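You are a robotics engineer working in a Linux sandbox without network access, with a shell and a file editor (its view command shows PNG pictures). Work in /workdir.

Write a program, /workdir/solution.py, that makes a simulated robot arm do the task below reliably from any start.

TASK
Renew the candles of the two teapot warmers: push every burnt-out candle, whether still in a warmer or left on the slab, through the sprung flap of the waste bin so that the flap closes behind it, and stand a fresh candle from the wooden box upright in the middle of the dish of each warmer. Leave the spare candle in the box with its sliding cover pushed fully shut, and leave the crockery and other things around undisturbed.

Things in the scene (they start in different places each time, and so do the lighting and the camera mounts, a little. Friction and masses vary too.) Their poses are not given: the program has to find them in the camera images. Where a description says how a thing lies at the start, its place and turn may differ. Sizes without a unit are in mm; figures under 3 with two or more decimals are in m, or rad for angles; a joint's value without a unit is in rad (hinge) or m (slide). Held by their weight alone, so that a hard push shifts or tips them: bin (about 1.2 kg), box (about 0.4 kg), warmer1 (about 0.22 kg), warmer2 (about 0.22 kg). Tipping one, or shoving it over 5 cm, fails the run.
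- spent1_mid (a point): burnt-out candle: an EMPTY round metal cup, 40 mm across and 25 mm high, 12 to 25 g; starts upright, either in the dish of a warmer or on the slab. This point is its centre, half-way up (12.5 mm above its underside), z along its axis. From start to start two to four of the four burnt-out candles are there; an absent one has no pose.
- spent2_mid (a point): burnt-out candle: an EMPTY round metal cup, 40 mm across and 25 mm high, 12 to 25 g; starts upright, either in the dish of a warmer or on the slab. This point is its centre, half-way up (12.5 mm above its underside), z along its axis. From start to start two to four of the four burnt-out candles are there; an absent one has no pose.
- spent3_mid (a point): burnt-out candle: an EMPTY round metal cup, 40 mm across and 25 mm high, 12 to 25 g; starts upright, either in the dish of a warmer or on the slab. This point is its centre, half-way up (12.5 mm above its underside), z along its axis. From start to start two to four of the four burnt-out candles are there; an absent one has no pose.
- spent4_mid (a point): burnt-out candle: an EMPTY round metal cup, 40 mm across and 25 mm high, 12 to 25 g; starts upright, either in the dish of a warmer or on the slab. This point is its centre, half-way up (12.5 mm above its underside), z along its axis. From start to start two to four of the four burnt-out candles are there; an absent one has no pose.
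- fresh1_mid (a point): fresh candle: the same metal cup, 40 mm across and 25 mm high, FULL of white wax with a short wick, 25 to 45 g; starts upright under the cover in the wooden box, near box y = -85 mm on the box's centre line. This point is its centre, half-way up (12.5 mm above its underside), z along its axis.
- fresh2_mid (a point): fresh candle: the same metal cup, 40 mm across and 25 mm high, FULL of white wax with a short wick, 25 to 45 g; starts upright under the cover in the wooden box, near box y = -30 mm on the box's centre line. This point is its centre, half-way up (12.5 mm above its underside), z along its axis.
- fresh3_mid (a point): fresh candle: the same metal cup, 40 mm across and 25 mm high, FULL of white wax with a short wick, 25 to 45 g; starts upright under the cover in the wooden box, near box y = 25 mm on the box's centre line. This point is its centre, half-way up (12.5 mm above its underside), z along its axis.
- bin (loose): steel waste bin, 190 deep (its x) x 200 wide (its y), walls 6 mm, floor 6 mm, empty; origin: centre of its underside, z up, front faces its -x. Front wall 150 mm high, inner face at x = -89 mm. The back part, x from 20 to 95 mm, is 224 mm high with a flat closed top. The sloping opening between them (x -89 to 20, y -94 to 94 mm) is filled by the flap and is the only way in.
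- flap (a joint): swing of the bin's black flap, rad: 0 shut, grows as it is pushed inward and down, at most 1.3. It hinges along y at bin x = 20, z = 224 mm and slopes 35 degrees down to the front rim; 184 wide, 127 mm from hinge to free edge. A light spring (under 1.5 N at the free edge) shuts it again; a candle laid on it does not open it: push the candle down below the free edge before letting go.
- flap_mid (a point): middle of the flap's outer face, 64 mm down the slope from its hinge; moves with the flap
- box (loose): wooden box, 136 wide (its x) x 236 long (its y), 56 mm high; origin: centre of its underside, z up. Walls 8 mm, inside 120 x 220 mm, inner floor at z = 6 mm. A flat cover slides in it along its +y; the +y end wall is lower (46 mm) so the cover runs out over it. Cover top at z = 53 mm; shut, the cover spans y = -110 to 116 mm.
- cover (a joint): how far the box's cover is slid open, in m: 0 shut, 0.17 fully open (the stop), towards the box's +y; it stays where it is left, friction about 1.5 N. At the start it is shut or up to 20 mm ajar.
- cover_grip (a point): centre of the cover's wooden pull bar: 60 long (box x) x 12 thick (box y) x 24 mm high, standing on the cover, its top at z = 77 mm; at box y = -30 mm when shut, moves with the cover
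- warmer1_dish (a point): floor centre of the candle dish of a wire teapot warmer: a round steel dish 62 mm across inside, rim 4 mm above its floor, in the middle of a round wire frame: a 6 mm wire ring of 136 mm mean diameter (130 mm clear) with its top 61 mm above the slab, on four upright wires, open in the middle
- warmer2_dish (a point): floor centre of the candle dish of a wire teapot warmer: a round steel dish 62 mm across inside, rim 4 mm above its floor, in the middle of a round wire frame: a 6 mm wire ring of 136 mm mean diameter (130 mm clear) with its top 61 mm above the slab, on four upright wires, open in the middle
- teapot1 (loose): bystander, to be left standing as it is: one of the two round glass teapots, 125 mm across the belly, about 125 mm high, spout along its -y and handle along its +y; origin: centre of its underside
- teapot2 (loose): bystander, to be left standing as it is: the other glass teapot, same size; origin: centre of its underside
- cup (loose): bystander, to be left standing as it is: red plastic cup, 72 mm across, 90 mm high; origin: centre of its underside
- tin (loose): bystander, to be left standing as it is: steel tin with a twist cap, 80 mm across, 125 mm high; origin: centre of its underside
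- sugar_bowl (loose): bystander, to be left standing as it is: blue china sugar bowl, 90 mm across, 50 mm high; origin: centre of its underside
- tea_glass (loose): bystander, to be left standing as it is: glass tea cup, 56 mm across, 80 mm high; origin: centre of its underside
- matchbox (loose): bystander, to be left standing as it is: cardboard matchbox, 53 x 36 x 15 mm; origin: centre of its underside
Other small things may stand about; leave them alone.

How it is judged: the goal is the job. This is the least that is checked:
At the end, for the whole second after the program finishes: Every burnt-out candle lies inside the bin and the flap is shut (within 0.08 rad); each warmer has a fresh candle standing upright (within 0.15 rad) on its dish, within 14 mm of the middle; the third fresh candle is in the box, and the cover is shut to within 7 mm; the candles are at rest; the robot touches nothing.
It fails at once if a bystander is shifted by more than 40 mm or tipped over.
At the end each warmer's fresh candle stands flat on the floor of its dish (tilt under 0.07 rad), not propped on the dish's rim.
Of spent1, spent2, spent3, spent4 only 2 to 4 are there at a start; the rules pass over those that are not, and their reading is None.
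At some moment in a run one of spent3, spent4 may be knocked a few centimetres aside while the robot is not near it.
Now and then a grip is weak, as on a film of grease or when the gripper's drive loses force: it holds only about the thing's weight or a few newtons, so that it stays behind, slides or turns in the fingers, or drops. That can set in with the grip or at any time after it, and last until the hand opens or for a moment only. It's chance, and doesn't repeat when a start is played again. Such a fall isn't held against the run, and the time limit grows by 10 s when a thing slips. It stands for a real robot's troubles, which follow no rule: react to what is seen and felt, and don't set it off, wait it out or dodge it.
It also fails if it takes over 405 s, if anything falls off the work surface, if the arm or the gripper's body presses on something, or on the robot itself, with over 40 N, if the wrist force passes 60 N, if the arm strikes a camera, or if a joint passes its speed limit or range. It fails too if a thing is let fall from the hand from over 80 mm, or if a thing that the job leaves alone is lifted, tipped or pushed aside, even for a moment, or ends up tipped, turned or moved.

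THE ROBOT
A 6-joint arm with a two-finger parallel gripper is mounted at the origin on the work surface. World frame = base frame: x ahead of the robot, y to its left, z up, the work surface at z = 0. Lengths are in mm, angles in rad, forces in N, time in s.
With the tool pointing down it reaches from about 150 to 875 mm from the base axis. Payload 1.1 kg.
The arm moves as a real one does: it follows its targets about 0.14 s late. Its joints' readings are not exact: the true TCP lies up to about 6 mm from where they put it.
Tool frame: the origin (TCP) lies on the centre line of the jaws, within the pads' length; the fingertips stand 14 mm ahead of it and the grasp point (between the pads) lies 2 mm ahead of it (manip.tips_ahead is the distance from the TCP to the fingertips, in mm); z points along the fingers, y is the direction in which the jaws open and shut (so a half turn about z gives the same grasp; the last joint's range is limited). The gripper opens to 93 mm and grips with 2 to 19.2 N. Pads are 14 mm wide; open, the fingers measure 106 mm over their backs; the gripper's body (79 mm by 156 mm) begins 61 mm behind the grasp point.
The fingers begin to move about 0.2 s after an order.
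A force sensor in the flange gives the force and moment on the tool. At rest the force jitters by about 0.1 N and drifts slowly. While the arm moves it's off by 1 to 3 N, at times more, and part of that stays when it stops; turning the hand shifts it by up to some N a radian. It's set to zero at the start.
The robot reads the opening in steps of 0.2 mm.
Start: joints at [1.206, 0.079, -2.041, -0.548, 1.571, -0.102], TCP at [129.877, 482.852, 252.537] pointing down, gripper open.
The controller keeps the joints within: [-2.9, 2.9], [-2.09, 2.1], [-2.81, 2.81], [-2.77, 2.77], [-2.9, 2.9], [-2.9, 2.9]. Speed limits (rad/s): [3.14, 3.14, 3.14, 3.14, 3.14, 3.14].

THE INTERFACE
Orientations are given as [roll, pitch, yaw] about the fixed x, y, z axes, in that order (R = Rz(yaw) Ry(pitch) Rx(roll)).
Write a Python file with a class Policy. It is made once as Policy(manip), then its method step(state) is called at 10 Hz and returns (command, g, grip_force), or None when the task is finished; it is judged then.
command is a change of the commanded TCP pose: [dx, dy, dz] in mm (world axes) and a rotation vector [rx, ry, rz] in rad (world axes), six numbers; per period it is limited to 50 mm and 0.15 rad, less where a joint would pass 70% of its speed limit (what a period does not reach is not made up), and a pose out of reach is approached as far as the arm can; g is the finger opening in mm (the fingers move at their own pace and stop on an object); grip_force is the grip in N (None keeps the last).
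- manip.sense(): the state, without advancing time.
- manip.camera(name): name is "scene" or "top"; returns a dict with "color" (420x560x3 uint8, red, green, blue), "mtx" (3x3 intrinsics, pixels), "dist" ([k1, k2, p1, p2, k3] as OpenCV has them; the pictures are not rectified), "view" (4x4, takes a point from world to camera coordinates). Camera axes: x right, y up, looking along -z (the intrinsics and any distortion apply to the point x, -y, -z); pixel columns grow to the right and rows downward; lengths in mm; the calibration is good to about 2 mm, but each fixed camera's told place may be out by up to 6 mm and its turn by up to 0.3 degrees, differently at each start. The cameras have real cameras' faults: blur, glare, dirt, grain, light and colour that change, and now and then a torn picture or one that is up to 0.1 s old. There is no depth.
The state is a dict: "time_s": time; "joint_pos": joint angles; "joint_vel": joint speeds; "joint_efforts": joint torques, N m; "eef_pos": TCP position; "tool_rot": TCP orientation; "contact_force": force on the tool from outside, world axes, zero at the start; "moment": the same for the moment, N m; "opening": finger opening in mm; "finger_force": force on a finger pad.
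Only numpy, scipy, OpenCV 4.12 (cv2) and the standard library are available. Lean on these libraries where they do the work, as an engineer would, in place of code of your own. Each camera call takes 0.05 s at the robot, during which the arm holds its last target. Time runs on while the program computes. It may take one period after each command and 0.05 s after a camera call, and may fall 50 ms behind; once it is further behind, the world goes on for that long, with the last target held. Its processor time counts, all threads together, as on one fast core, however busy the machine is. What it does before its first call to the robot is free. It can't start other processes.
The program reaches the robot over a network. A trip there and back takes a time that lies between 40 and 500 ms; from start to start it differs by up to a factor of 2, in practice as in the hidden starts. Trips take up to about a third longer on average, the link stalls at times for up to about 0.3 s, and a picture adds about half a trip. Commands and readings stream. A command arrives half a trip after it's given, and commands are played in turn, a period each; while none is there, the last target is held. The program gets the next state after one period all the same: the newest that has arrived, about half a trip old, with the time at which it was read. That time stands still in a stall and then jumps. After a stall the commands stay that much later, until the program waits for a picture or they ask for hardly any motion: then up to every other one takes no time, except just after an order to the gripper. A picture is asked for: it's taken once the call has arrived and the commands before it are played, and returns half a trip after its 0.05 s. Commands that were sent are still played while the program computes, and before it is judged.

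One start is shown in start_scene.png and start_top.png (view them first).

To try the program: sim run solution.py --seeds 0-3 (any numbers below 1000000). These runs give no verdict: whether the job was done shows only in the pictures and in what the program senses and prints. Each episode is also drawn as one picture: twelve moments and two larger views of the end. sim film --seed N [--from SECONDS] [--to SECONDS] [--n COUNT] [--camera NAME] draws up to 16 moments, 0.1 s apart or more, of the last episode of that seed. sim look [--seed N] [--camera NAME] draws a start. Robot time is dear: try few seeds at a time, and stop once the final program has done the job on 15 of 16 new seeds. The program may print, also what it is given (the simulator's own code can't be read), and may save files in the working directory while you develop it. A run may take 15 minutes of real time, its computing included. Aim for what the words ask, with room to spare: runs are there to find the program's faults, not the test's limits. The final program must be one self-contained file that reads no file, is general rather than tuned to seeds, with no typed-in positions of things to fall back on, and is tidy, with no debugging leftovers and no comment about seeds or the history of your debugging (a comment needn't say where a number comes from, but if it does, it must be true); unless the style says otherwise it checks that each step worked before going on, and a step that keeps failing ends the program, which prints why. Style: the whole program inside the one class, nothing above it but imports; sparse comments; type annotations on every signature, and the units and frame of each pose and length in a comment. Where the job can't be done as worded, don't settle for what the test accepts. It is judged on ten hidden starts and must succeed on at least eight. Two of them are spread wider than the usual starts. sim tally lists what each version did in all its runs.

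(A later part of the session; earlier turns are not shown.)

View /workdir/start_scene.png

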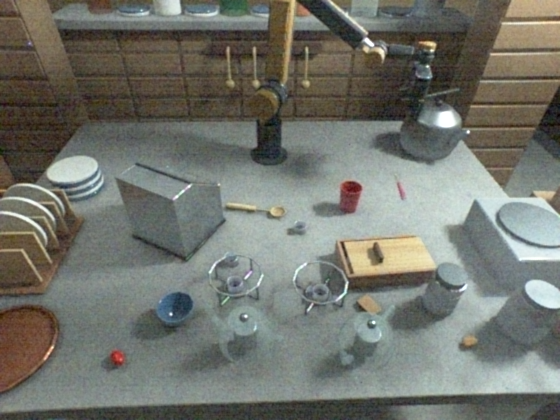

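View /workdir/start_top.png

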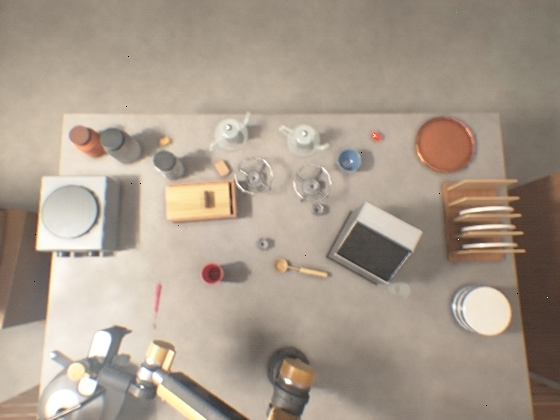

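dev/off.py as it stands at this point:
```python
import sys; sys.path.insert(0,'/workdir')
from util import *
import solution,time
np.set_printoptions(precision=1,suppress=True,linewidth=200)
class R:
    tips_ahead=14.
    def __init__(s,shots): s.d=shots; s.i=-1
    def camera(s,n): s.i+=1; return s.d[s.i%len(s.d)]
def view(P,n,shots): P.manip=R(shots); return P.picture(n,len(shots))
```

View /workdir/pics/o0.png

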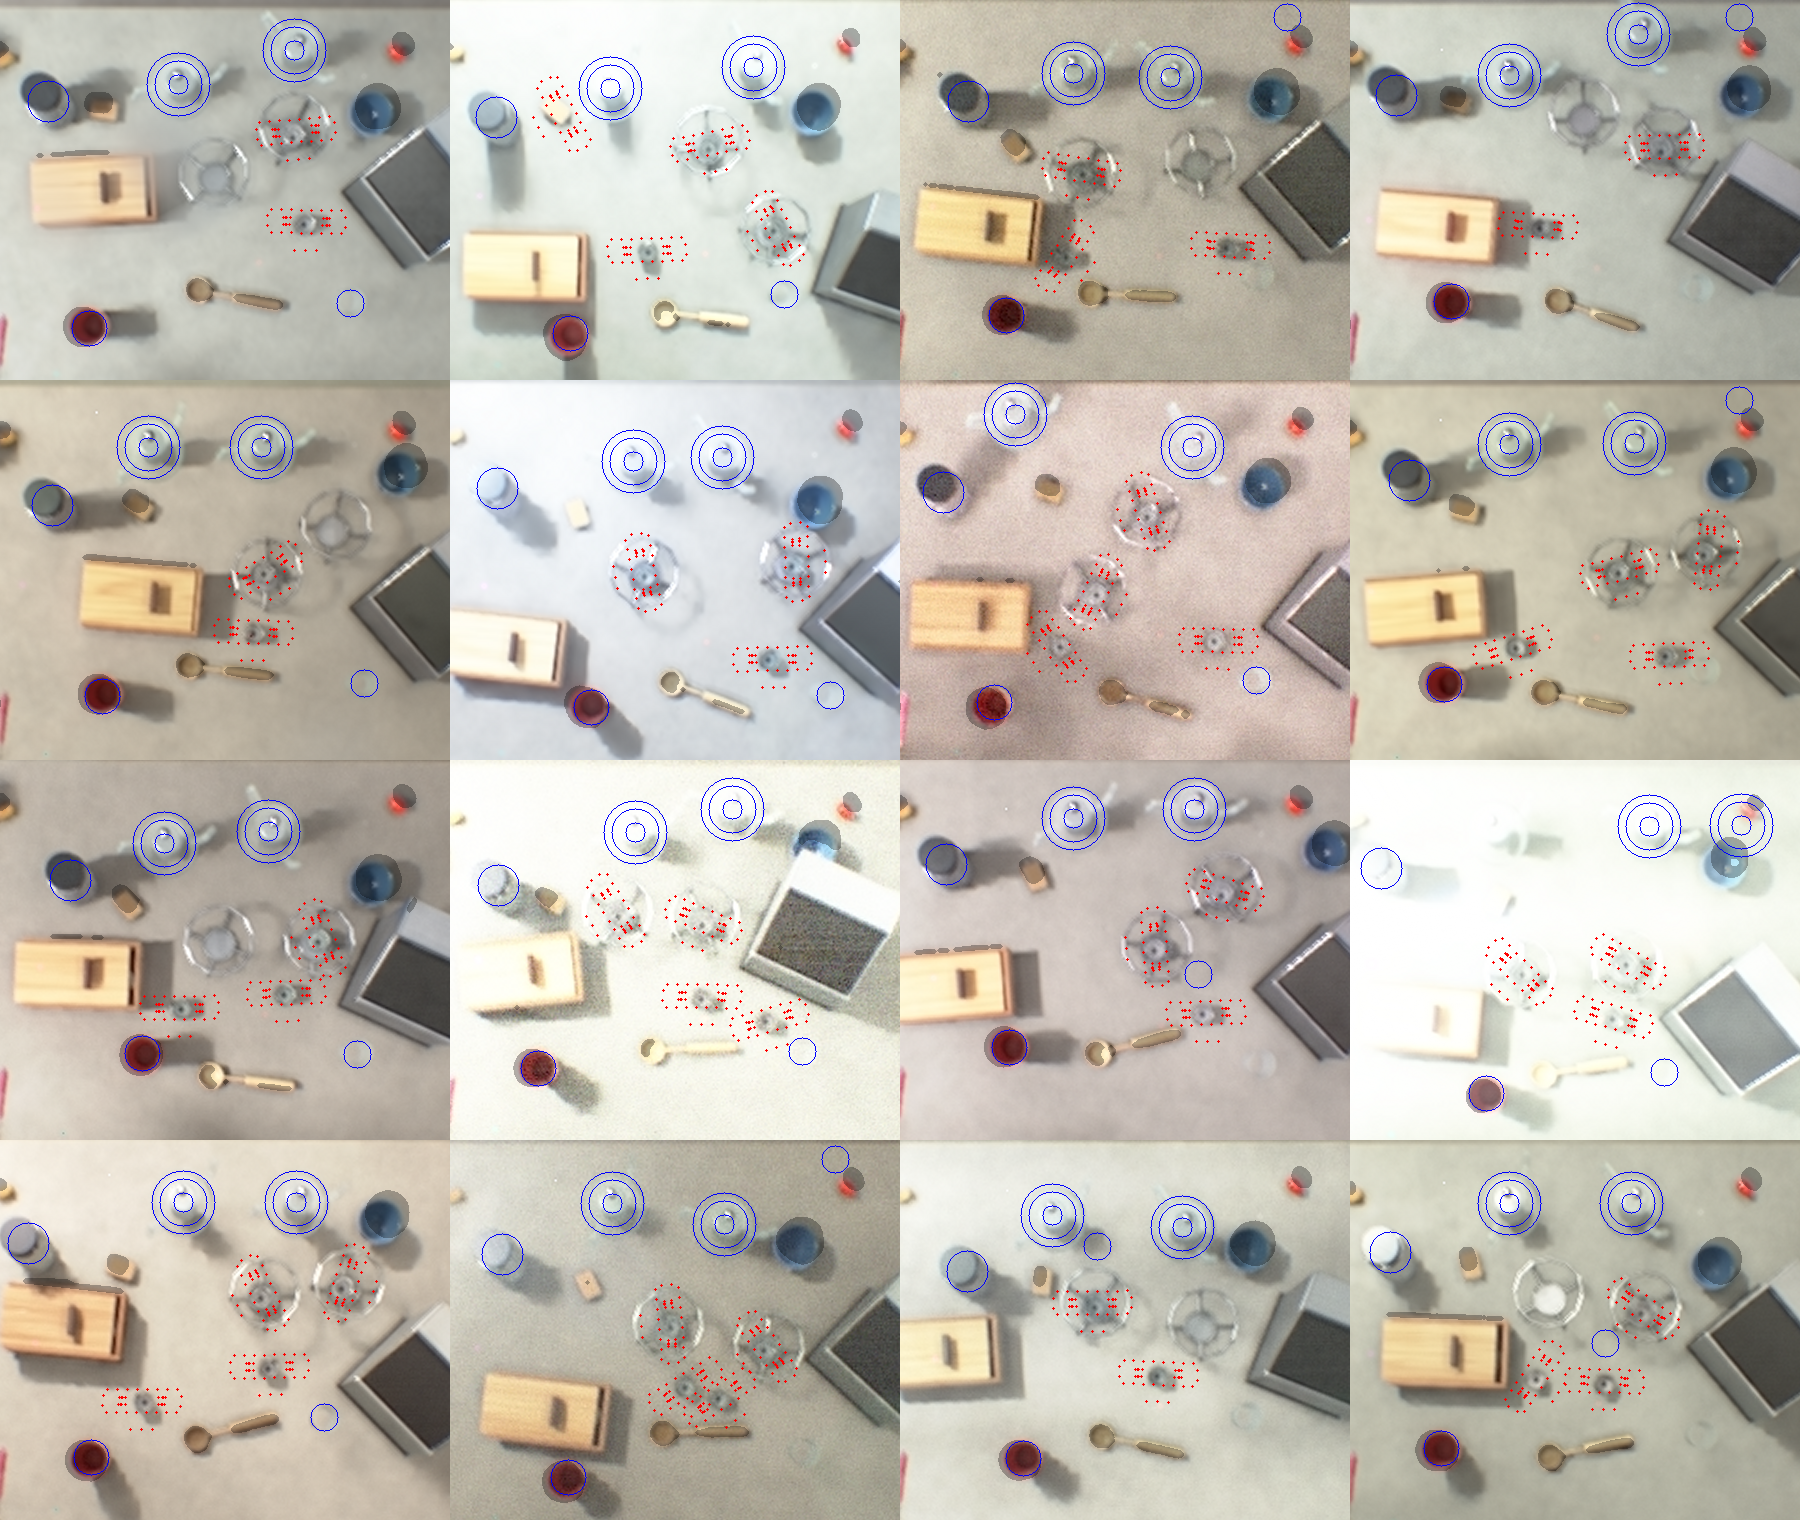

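```bash
cd /workdir; sim run dev/dbg.py --seeds 4 | tee r1.log
```

```bash
cd /workdir/dev; cat > t10.py <<'E'
from off import *
G={0:(345,-245),1:(350,-215),2:(385,-265),3:(360,-255),4:(325,-275),5:(305,-310),6:(330,-265),7:(350,-270),8:(340,-270),9:(360,-255),10:(320,-280),11:(300,-185),12:(370,-205),13:(315,-255),14:(380,-245),15:(340,-255)}
ims=[]
for s in range(16):
    d=pickle.load(open(f'../data/s{s}.pkl','rb')); P=solution.Policy(None); V=[view(P,n,d[n]) for n in('top','scene')]
    for v in V:
        a=cv2.getRectSubPix(v['color'],(51,51),tuple(P.project(v,np.r_[G[s],40]))); a=cv2.GaussianBlur(a,(0,0),.7); a=a-np.median(a,(0,1))
        ims.append(cv2.resize(128+a*6,(220,220),interpolation=cv2.INTER_CUBIC))
save('o1',grid(ims,8))
E
python3 t10.py
```

View /workdir/pics/o1.png

```text
seed 4: ran (164.63 s, 6.74 s of it while the program computed)
  peaks (forces smoothed over 0.04 s; joint_speed as a share of its limit): {'wrist_N': 19.04, 'joint_speed': 0.48}
  printed:
    2.2 survey [[470.12, -398.19, -0.86], [494.5, 165.5, -0.08], 10.0, [[544.0, -84.0, -0.03], [642.75, -223.0, -0.18]]] [[[680.0, 348.0], 42, 126], [[300.0, 246.0], 37, 90], [[796.0, -70.0], 64, 85], [[796.0, 156.0], 64, 85], [[324.0, -276.0], 29, 80]] droop 0.0
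    18.7 sight_hand [-5.0, -7.5]
    18.7 sight_hand [-14.0, 1.0]
    23.1 sight_hand [-11.0, 3.0]
    23.1 sight_hand [-10.5, 0.5]
    26.7 sight_hand [-8.0, 6.75]
    26.7 sight_hand [-12.5, 0.5]
    26.7 survey [[481.12, -399.37, -0.85], [503.0, 166.0, -0.06], 11.0, [[554.95, -84.9, -0.02], [653.0, -224.05, -0.18]]] [[[686.0, 358.0], 42, 126], [[308.0, 250.0], 37, 90], [[808.0, -70.0], 64, 85], [[806.0, 162.0], 64, 85], [[334.0, -284.0], 29, 80]] droop -0.4
    33.5 find_spent [([435.0, -57.0], 0.0, None), ([561.5, -79.0], 4.0, None)]
    33.5 grasp [435. -57.  25.] [-0.03, 0.0, 66.0] room 43
    45.3 pick True open 39.5
    54.8 push_through_flap True open 61.9
    57.6 find_spent [([561.5, -79.0], 4.0, None)]
    57.6 grasp [561.5 -79.   29. ] [0.76, 0.0, 66.0] room 20
    69.3 pick True open 39.7
    78.7 push_through_flap True open 61.9
    81.3 find_spent []
    95.8 slide_cover None open 0.4
    98.0 box [[504.0, 166.5, -0.05], 122.0, -103.5]
    98.0 find_stock [([502.4, 145.0], 6.0, None), ([505.1, 89.3], 6.0, None)]
    98.0 grasp [502.4 145.   31. ] [-1.62, 0.0, 66.0] room 17
    110.3 pick True open 39.5
    110.3 grasp [555.  -84.9  29. ] [-1.65, 0.0, 66.0] room 22
    117.4 put None open 54.0
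    120.0 box [[504.0, 166.5, -0.05], 122.0, -103.5]
    120.0 fresh_in ([558.0, -87.4], 4.0, None)
    120.0 find_stock [([505.8, 89.3], 6.0, None)]
    120.0 grasp [505.8  89.3  31. ] [1.17, 0.0, 66.0] room 12
    131.7 pick True open 39.5
    131.7 grasp [ 653.  -224.1   29. ] [1.17, 0.0, 66.0] room 22
    139.4 put None open 54.0
    142.3 box [[504.0, 166.5, -0.05], 121.5, -103.0]
    142.3 fresh_in ([558.0, -86.9], 4.0, None)
    142.3 fresh_in ([656.0, -227.0], 4.0, None)
    157.4 slide_cover None open 0.4
    159.4 box [[507.5, 164.5, -0.07], 2.5, -103.0]
    Done: burnt-out candles binned, both warmers renewed, cover shut.
    saved data/run_1799223321427255777.pkl
seed 4 drawn, picture: /workdir/pics/film_24_4.png
1 run
```

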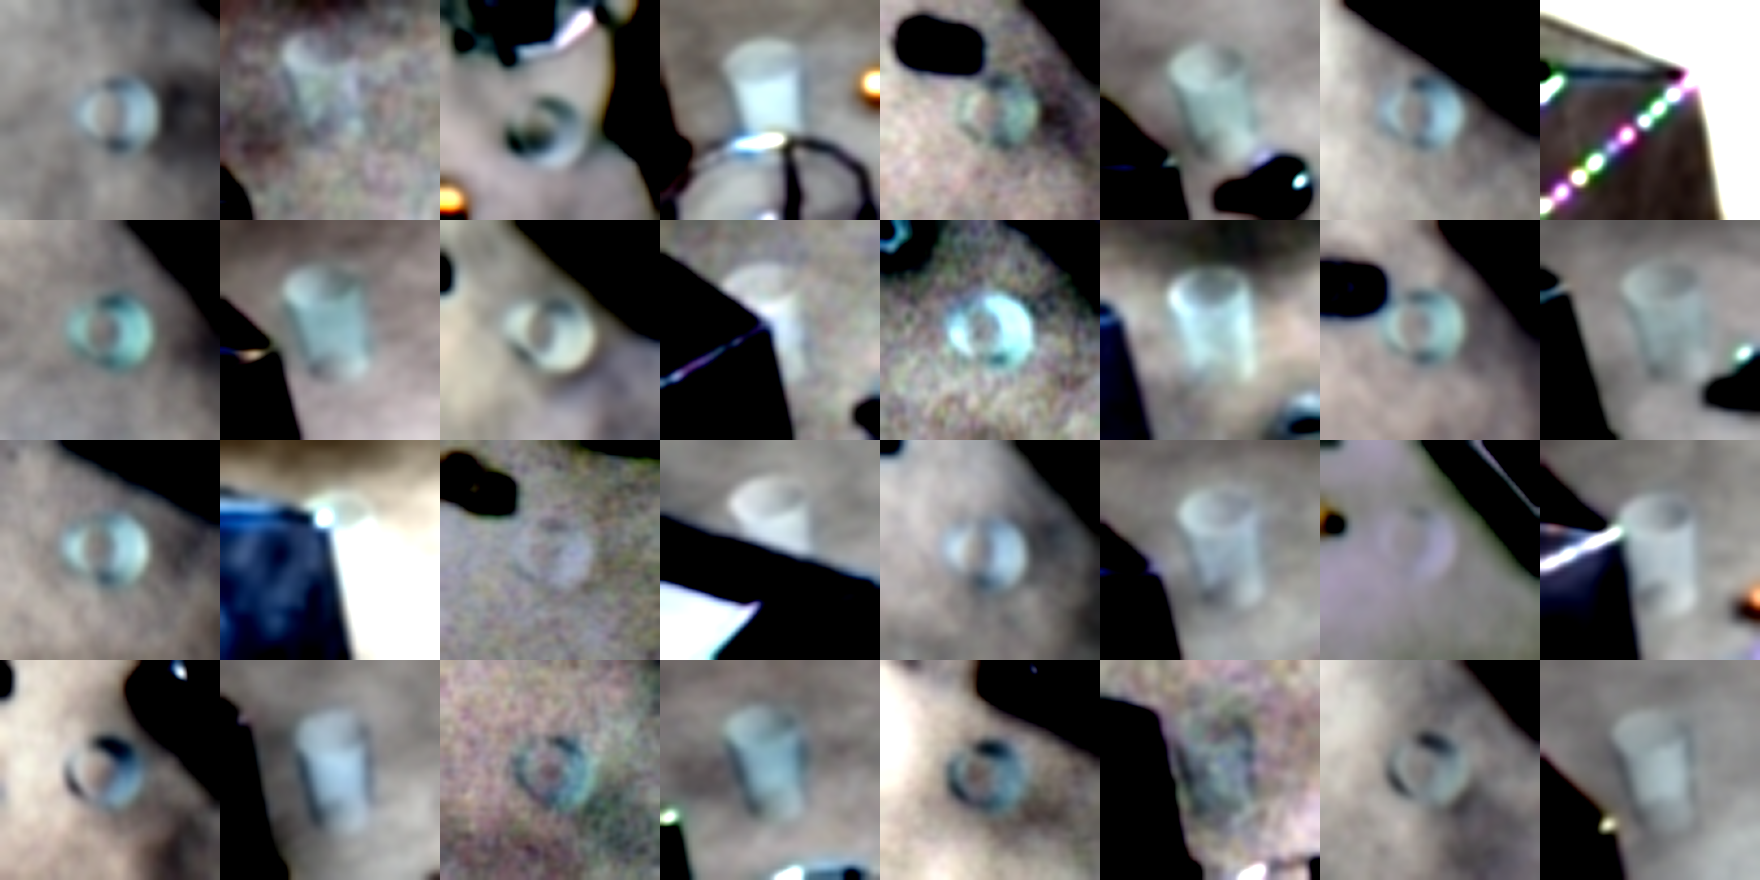

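View /workdir/pics/film_24_4.png

```bash
cd /workdir; sim film --seed 4 --from 48.5 --to 56 --n 16 --camera top; cd dev; cat >> off.py <<'E'
import re,glob
def runs(*logs):
    for l in logs:
        for seed,f in re.findall(r'^seed (\d+): .*?saved (data/run_\d+.pkl)',open('/workdir/'+l).read(),re.S|re.M): yield int(seed),pickle.load(open('/workdir/'+f,'rb'))
def looks(rec): return [(a,b) for a,b in zip(rec,rec[1:]) if a['name']=='top' and b['name']=='scene' and len(a['shots'])>2]
def restore(P,pair,mem=None):
    for k,v in (mem or pair[0]['mem']).items(): setattr(P,k,v)
    P.state=pair[0]['state']; P.views=[view(P,r['name'],r['shots']) for r in pair]
def crop(P,v,p,h=20,k=6):
    return cv2.resize(cv2.getRectSubPix(v['color'],(2*h+1,2*h+1),tuple(P.project(v,p))),None,fx=k,fy=k,interpolation=cv2.INTER_CUBIC)
E
cat > end.py <<'E'
from off import *
rows=[]
for seed,(rec,track) in runs(*sys.argv[1:]):
    P=solution.Policy(None); restore(P,looks(rec)[-1]); ims=[]
    for p,h in [(np.r_[w[:2],20],25) for w in P.warmers]+[(P.place(P.box,[(0,-80,50)])[0],25),(P.place(P.bin,[(-30,0,190)])[0],50)]:
        for v in P.views: ims.append(cv2.resize(crop(P,v,p,h),(230,230),interpolation=cv2.INTER_AREA))
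    a=np.hstack(ims); cv2.putText(a,str(seed),(3,18),0,.7,(255,0,0),2); rows.append(a)
save('end',np.vstack(rows))
E
python3 end.py r1.log; cat > t11.py <<'E'
from off import *
ims=[]
for seed,(rec,track) in runs('r1.log'):
    P=solution.Policy(None)
    for r in rec[2:8:2]:
        P.droop=r['mem']['droop']; P.state=r['state']; v=view(P,'top',r['shots']); p=P.tcp()+[0,0,235]; print(p,P.sight_hand(v))
        ims+=[crop(P,v,p),np.dstack([crop(P,dict(v,color=v['wood']*255),p)]*3)]
save('o0',grid(ims,6))
E
python3 t11.py
```

View /workdir/pics/end.png

View /workdir/pics/o0.png

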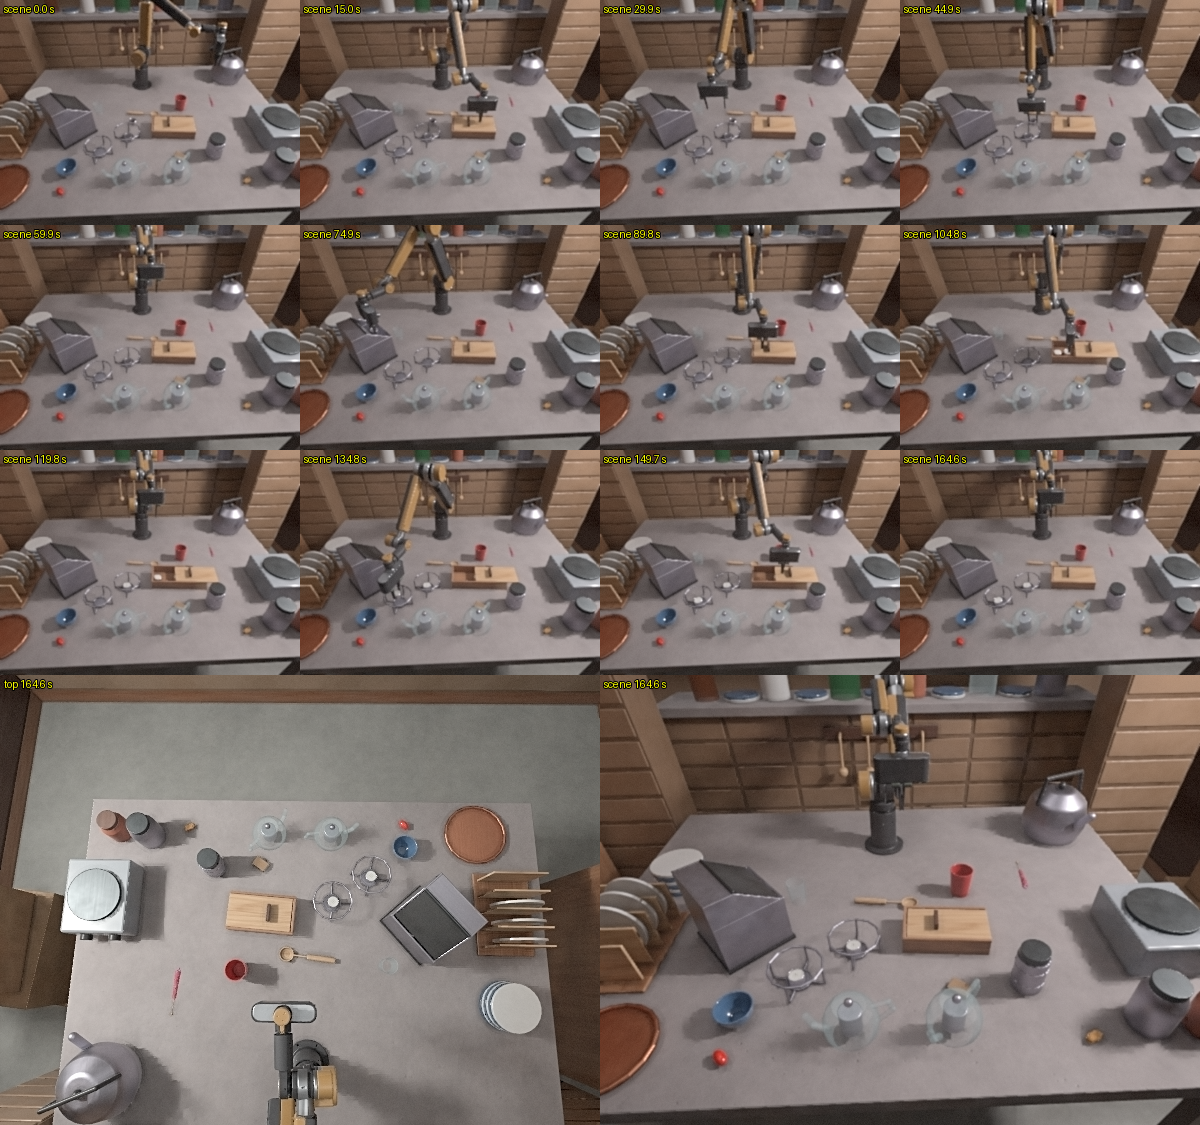

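```text
picture: /workdir/pics/part_2_4.png
[498.1 210.5 360.2] [-5.  -7.5]
[ 592.9 -153.   359.6] [-11.   3.]
[ 426.4 -147.2  359.7] [-8.   6.8]
```

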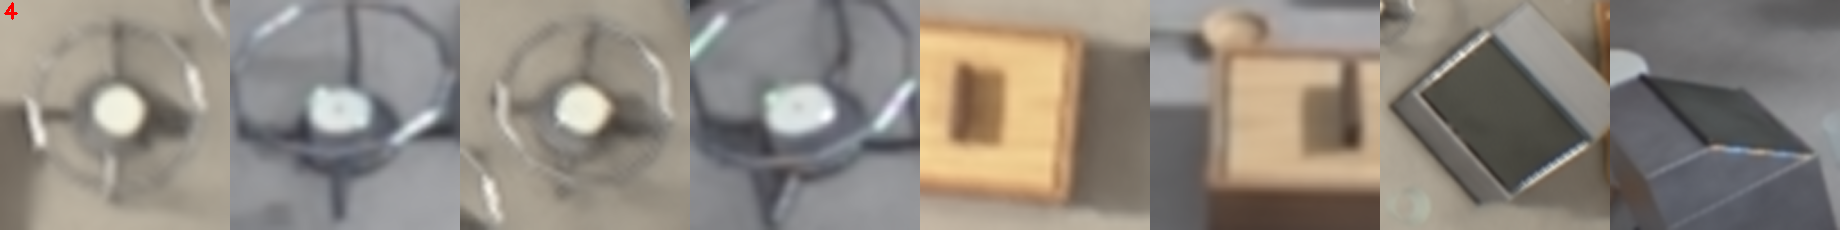

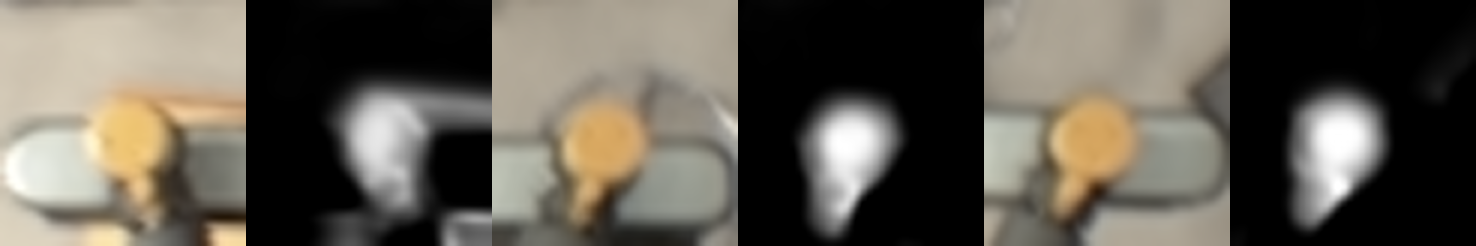

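```bash
cd /workdir/dev; cat > t11.py <<'E'
from off import *
ims=[]
def stadium(P,L,W,r,z):
    c=P.circle(r,z,16); ends=[]
    for sy in(1,-1):
        a=[(W,30*sy,z)]+[(W-r+r*np.cos(t),sy*(L-r+r*np.sin(t)),z) for t in np.linspace(0,np.pi/2,5)]+[(-W+r+r*np.cos(t),sy*(L-r+r*np.sin(t)),z) for t in np.linspace(np.pi/2,np.pi,5)]+[(-W,30*sy,z)]
        ends.append(a)
    return P.trace(ends,5)
data=[]
for seed,(rec,track) in runs('r1.log'):
    for r in rec[2:8:2]: data.append((r['state'],r['shots']))
log,pics=pickle.load(open('../data/probe.pkl','rb'))
data+=[(st,d['top']) for t,st,d in pics if t in('open','near')]
P=solution.Policy(None)
for st,shots in data:
    P.state=st; v=view(P,'top',shots); p=P.tcp()
    for feat in('ridge','edge'):
        res=[]
        for z in(130,140):
          for L in(72,74,76,78):
            for W in(18,20,22,24):
                q=P.fit([(v,feat,stadium(P,L,W,18,p[2]+z))],[*p[:2],0],(2,2,0),10); res.append((round(q[1],2),z,L,W,(q[0][:2]-p[:2]).round(1).tolist()))
        print(p,feat,sorted(res)[::-1][:4])
    m=stadium(P,76,21,18,p[2]+135); q=P.fit([(v,'ridge',m)],[*p[:2],0],(2,2,0),10)[0]
    c=p+[0,0,135]; a=crop(P,v,c,35,6)
    for u in P.project(v,P.place(q,m[:,0])): cv2.circle(a,tuple(np.round((u-P.project(v,c)+35.5)*6-.5).astype(int)),1,(255,0,0),-1)
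    ims.append(a)
save('o0',grid(ims,3))
E
python3 t11.py
```

View /workdir/pics/o0.png

View /workdir/pics/part_2_4.png

```text
[498.1 210.5 124.9] ridge [(1.31, 140, 78, 22, [-6.5, 2.5]), (1.21, 140, 78, 24, [-6.8, 3.2]), (nan, 140, 78, 18, [-23.5, -23.5]), (1.27, 140, 76, 22, [-6.0, 6.2])]
[498.1 210.5 124.9] edge [(1.32, 140, 78, 22, [-1.8, 3.8]), (nan, 140, 78, 18, [-23.5, -23.5]), (1.34, 140, 76, 22, [-2.0, 4.0]), (nan, 140, 76, 18, [-23.5, -23.5])]
[ 592.9 -153.   124.2] ridge [(1.29, 140, 78, 22, [-5.8, 2.8]), (1.27, 140, 76, 22, [-5.5, 0.0]), (1.21, 140, 78, 24, [-5.8, 3.0]), (1.19, 140, 76, 20, [-1.5, 0.5])]
[ 592.9 -153.   124.2] edge [(nan, 140, 78, 18, [-23.5, -23.5]), (nan, 140, 76, 18, [-23.5, -23.5]), (nan, 140, 74, 18, [-23.5, -23.5]), (nan, 140, 72, 18, [-23.5, -23.5])]
[ 426.4 -147.2  124.4] ridge [(1.35, 140, 78, 22, [-6.2, 4.2]), (nan, 140, 78, 18, [-23.5, -23.5]), (1.39, 140, 76, 22, [-6.0, 0.8]), (nan, 140, 76, 18, [-23.5, -23.5])]
[ 426.4 -147.2  124.4] edge [(1.47, 130, 72, 20, [-5.0, -1.2]), (1.35, 140, 78, 22, [-9.5, 5.2]), (nan, 130, 72, 18, [-23.5, -23.5]), (1.3, 130, 72, 22, [-8.5, -1.5])]
[440.3  50.5  58.1] ridge [(1.4, 140, 78, 20, [1.5, 5.0]), (1.39, 140, 78, 22, [1.5, 5.2]), (nan, 140, 78, 18, [-23.5, -23.5]), (nan, 140, 76, 18, [-23.5, -23.5])]
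[440.3  50.5  58.1] edge [(1.38, 140, 78, 24, [1.8, 1.8]), (1.3, 140, 78, 22, [0.0, 1.2]), (1.25, 140, 78, 20, [6.5, 5.5]), (nan, 140, 78, 18, [-23.5, -23.5])]
[800.1   0.2 395.3] ridge [(1.36, 140, 78, 22, [10.0, 2.0]), (nan, 140, 78, 18, [-23.5, -23.5]), (1.28, 140, 76, 22, [10.8, 0.7]), (1.25, 140, 76, 24, [9.5, 2.2])]
[800.1   0.2 395.3] edge [(1.57, 140, 78, 22, [13.8, 3.2]), (nan, 140, 78, 18, [-23.5, -23.5]), (1.5, 140, 76, 22, [13.2, 4.5]), (nan, 140, 76, 18, [-23.5, -23.5])]
/workdir/solution.py:393: RuntimeWarning: invalid value encountered in divide
  rows += [[a + (b - a) * (i + 0.5) / n, (b - a) / length] for i in range(n)]
```

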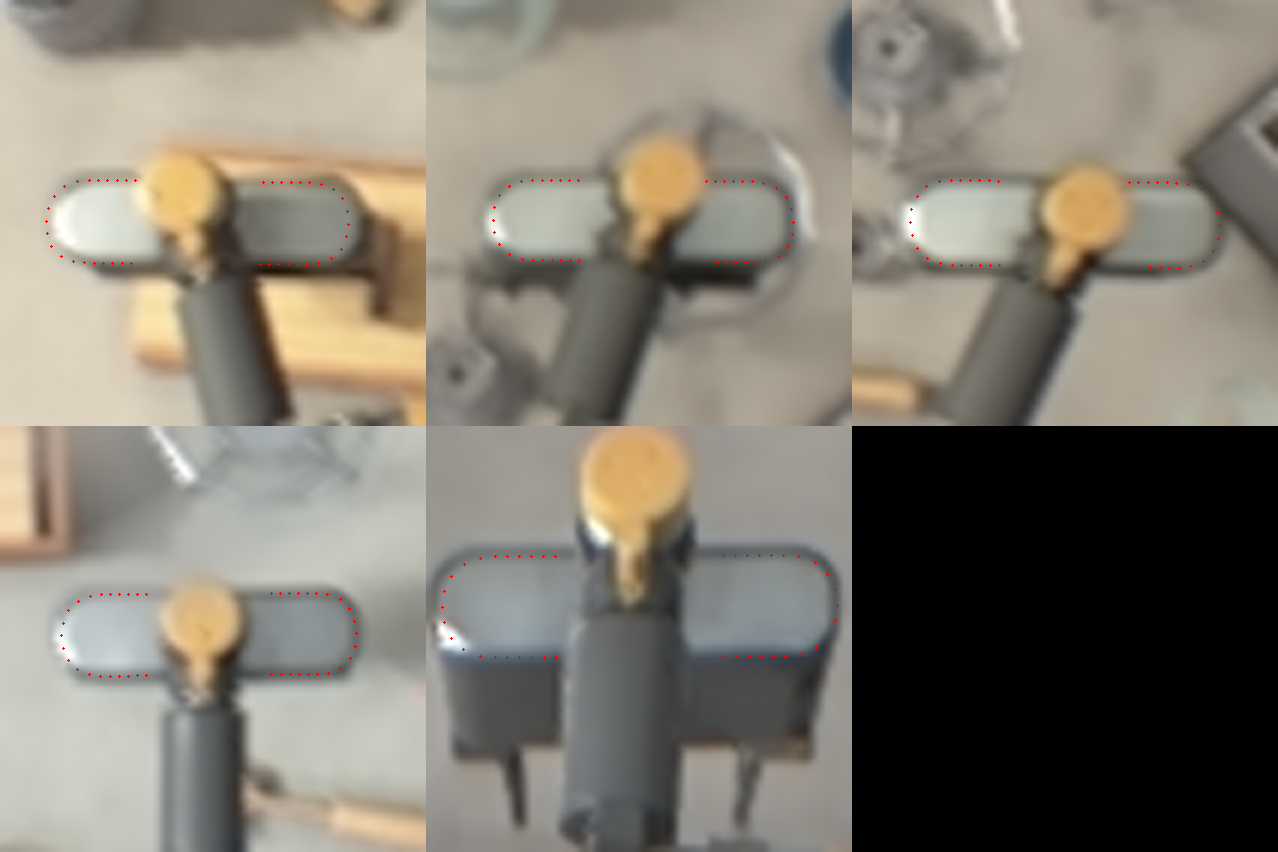

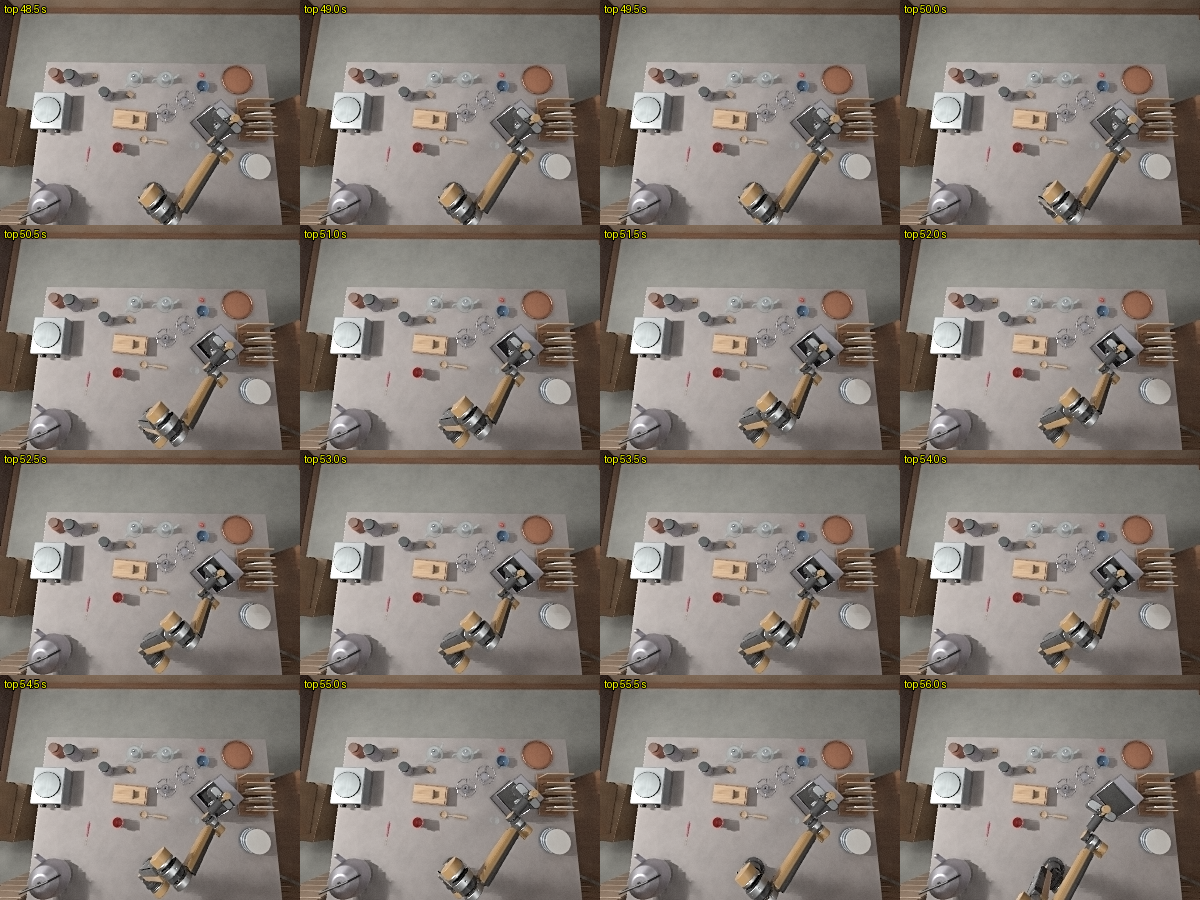

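```bash
cd /workdir/dev; cat > t10.py <<'E'
from off import *
G={0:(345,-245),1:(350,-215),2:(385,-265),3:(360,-255),4:(325,-275),5:(305,-310),6:(330,-265),7:(350,-270),8:(340,-270),9:(360,-255),10:(320,-280),11:(300,-185),12:(370,-205),13:(315,-255),14:(380,-245),15:(340,-255)}
from scipy import ndimage
ims=[]
for s in range(16):
    d=pickle.load(open(f'../data/s{s}.pkl','rb')); P=solution.Policy(None); P.views=P.first=[view(P,n,d[n]) for n in('top','scene')]
    P.survey(); top=P.views[0]
    m=P.trace([P.circle(68,58,12)],6)
    P.warp['top'][0]=np.mean([P.fit([(P.views[0],'ridge',m)],w,(2,2,0),9)[0]-P.fit([(P.views[1],'ridge',m)],w,(1,1,0))[0] for w in P.warmers],0)[:2]
    free=P.bare(28)&np.all([P.around(w)>95 for w in P.warmers],0)&(P.around(np.zeros(2))<780)&(P.litter>25)&(P.grid[...,0]>240)
    for xy,r,h in P.bystanders:
        if h>80: free&=P.around(xy)>r+45
    flat=P.plan(top,top['color'],70)
    gx,gy=(ndimage.gaussian_filter(flat,(1.8,1.8,0),order=o) for o in((0,1,0),(1,0,0)))
    xx,xy,yy=(cv2.GaussianBlur(a.mean(2),(0,0),1.5) for a in(gx*gx,gx*gy,gy*gy))
    e=xx+yy; floor=np.median(e); votes=0
    for s_,c,_ in P.circle(1,0)[:12].tolist():
        a=xx*c*c+2*xy*c*s_+yy*s_*s_
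        line=((2*a-e)/(e+floor)).astype(np.float32)
        votes=votes+sum(P.shifted(line,k*28*np.array([s_,c])) for k in(-1,1))/24
    lg=np.log(cv2.GaussianBlur(flat,(0,0),2)+10); cy=(lg[...,1]+lg[...,2])/2-lg[...,0]
    disc=cv2.GaussianBlur(cy,(0,0),6); cyan=np.sort([disc-P.shifted(cv2.GaussianBlur(cy,(0,0),3),p) for p in P.circle(42,0,12)[1:]],0)[3]
    strong=cv2.blur(np.sqrt(e),(19,19)); 
    out=[]
    for nm,S in(('v',votes),('c',cyan*30),('vc',votes+np.clip(cyan,-.01,.012)*15-np.clip(strong-1.5,0,9)*.2)):
        pk=P.peaks(np.where(free,S,-9),2,60); out.append(f"{nm} {'OK ' if np.linalg.norm(pk[0][0]-G[s])<35 else 'BAD'} {pk[0][0]} {pk[0][1]:.2f} {pk[1][1]:.2f} s{strong[tuple(P.cell(pk[0][0]))]:.1f}")
    print(s,' | '.join(out))
E
python3 t10.py
```

```text
0 v BAD [ 480. -156.] 0.75 0.53 s6.3 | c BAD [ 478. -160.] 0.57 0.54 s6.6 | vc OK  [ 328. -248.] 0.56 0.37 s1.2
1 v BAD [410.  50.] 0.62 0.61 s5.9 | c BAD [ 308. -524.] 1.33 1.29 s5.1 | vc OK  [ 342. -216.] 0.48 0.43 s1.9
2 v BAD [ 432. -212.] 0.65 0.53 s4.7 | c BAD [406. 116.] 1.34 0.97 s4.5 | vc OK  [ 382. -266.] 0.44 0.36 s1.3
3 v BAD [310. 140.] 0.57 0.54 s1.4 | c BAD [ 418. -440.] 1.52 1.12 s6.3 | vc OK  [ 350. -250.] 0.60 0.42 s1.3
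4 v BAD [424. -56.] 0.62 0.59 s6.1 | c OK  [ 322. -284.] 1.09 0.70 s1.4 | vc OK  [ 326. -280.] 0.59 0.48 s1.3
5 v BAD [ 362. -194.] 0.65 0.63 s4.9 | c BAD [ 366. -190.] 1.77 1.06 s5.3 | vc BAD [618. 266.] 0.73 0.70 s1.3
6 v BAD [ 406. -188.] 0.61 0.51 s5.1 | c BAD [ 346. -498.] 1.86 1.61 s7.4 | vc OK  [ 330. -264.] 0.52 0.49 s2.2
7 v BAD [ 378. -192.] 0.73 0.59 s4.6 | c BAD [390. 126.] 1.22 1.12 s7.7 | vc OK  [ 350. -258.] 0.57 0.36 s1.0
8 v BAD [ 460. -116.] 0.61 0.60 s5.5 | c BAD [ 460. -120.] 1.82 1.77 s5.7 | vc OK  [ 344. -270.] 0.65 0.52 s1.5
9 v BAD [ 402. -190.] 0.64 0.60 s6.2 | c BAD [ 744. -234.] 1.54 0.56 s8.3 | vc OK  [ 348. -260.] 0.47 0.36 s0.9
10 v BAD [ 422. -168.] 0.67 0.50 s6.0 | c BAD [496. 492.] 1.01 0.79 s2.0 | vc OK  [ 322. -276.] 0.51 0.35 s1.5
11 v BAD [304.  68.] 0.74 0.68 s1.9 | c BAD [674. 258.] 0.58 0.42 s1.0 | vc BAD [684. 258.] 0.55 0.51 s0.8
12 v BAD [394. 154.] 0.52 0.52 s5.2 | c BAD [ 328. -436.] 1.59 1.36 s4.5 | vc OK  [ 374. -204.] 0.50 0.39 s1.8
13 v BAD [406. -96.] 0.65 0.65 s5.0 | c BAD [ 480. -568.] 1.64 1.56 s10.8 | vc BAD [640. 260.] 0.66 0.52 s0.9
14 v BAD [452. -72.] 0.80 0.58 s5.9 | c BAD [ 410. -480.] 1.61 1.09 s4.2 | vc OK  [ 380. -240.] 0.63 0.47 s1.2
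15 v BAD [434. -64.] 0.80 0.60 s6.6 | c BAD [ 464. -514.] 0.59 0.41 s8.1 | vc BAD [616. 234.] 0.54 0.53 s0.8
```

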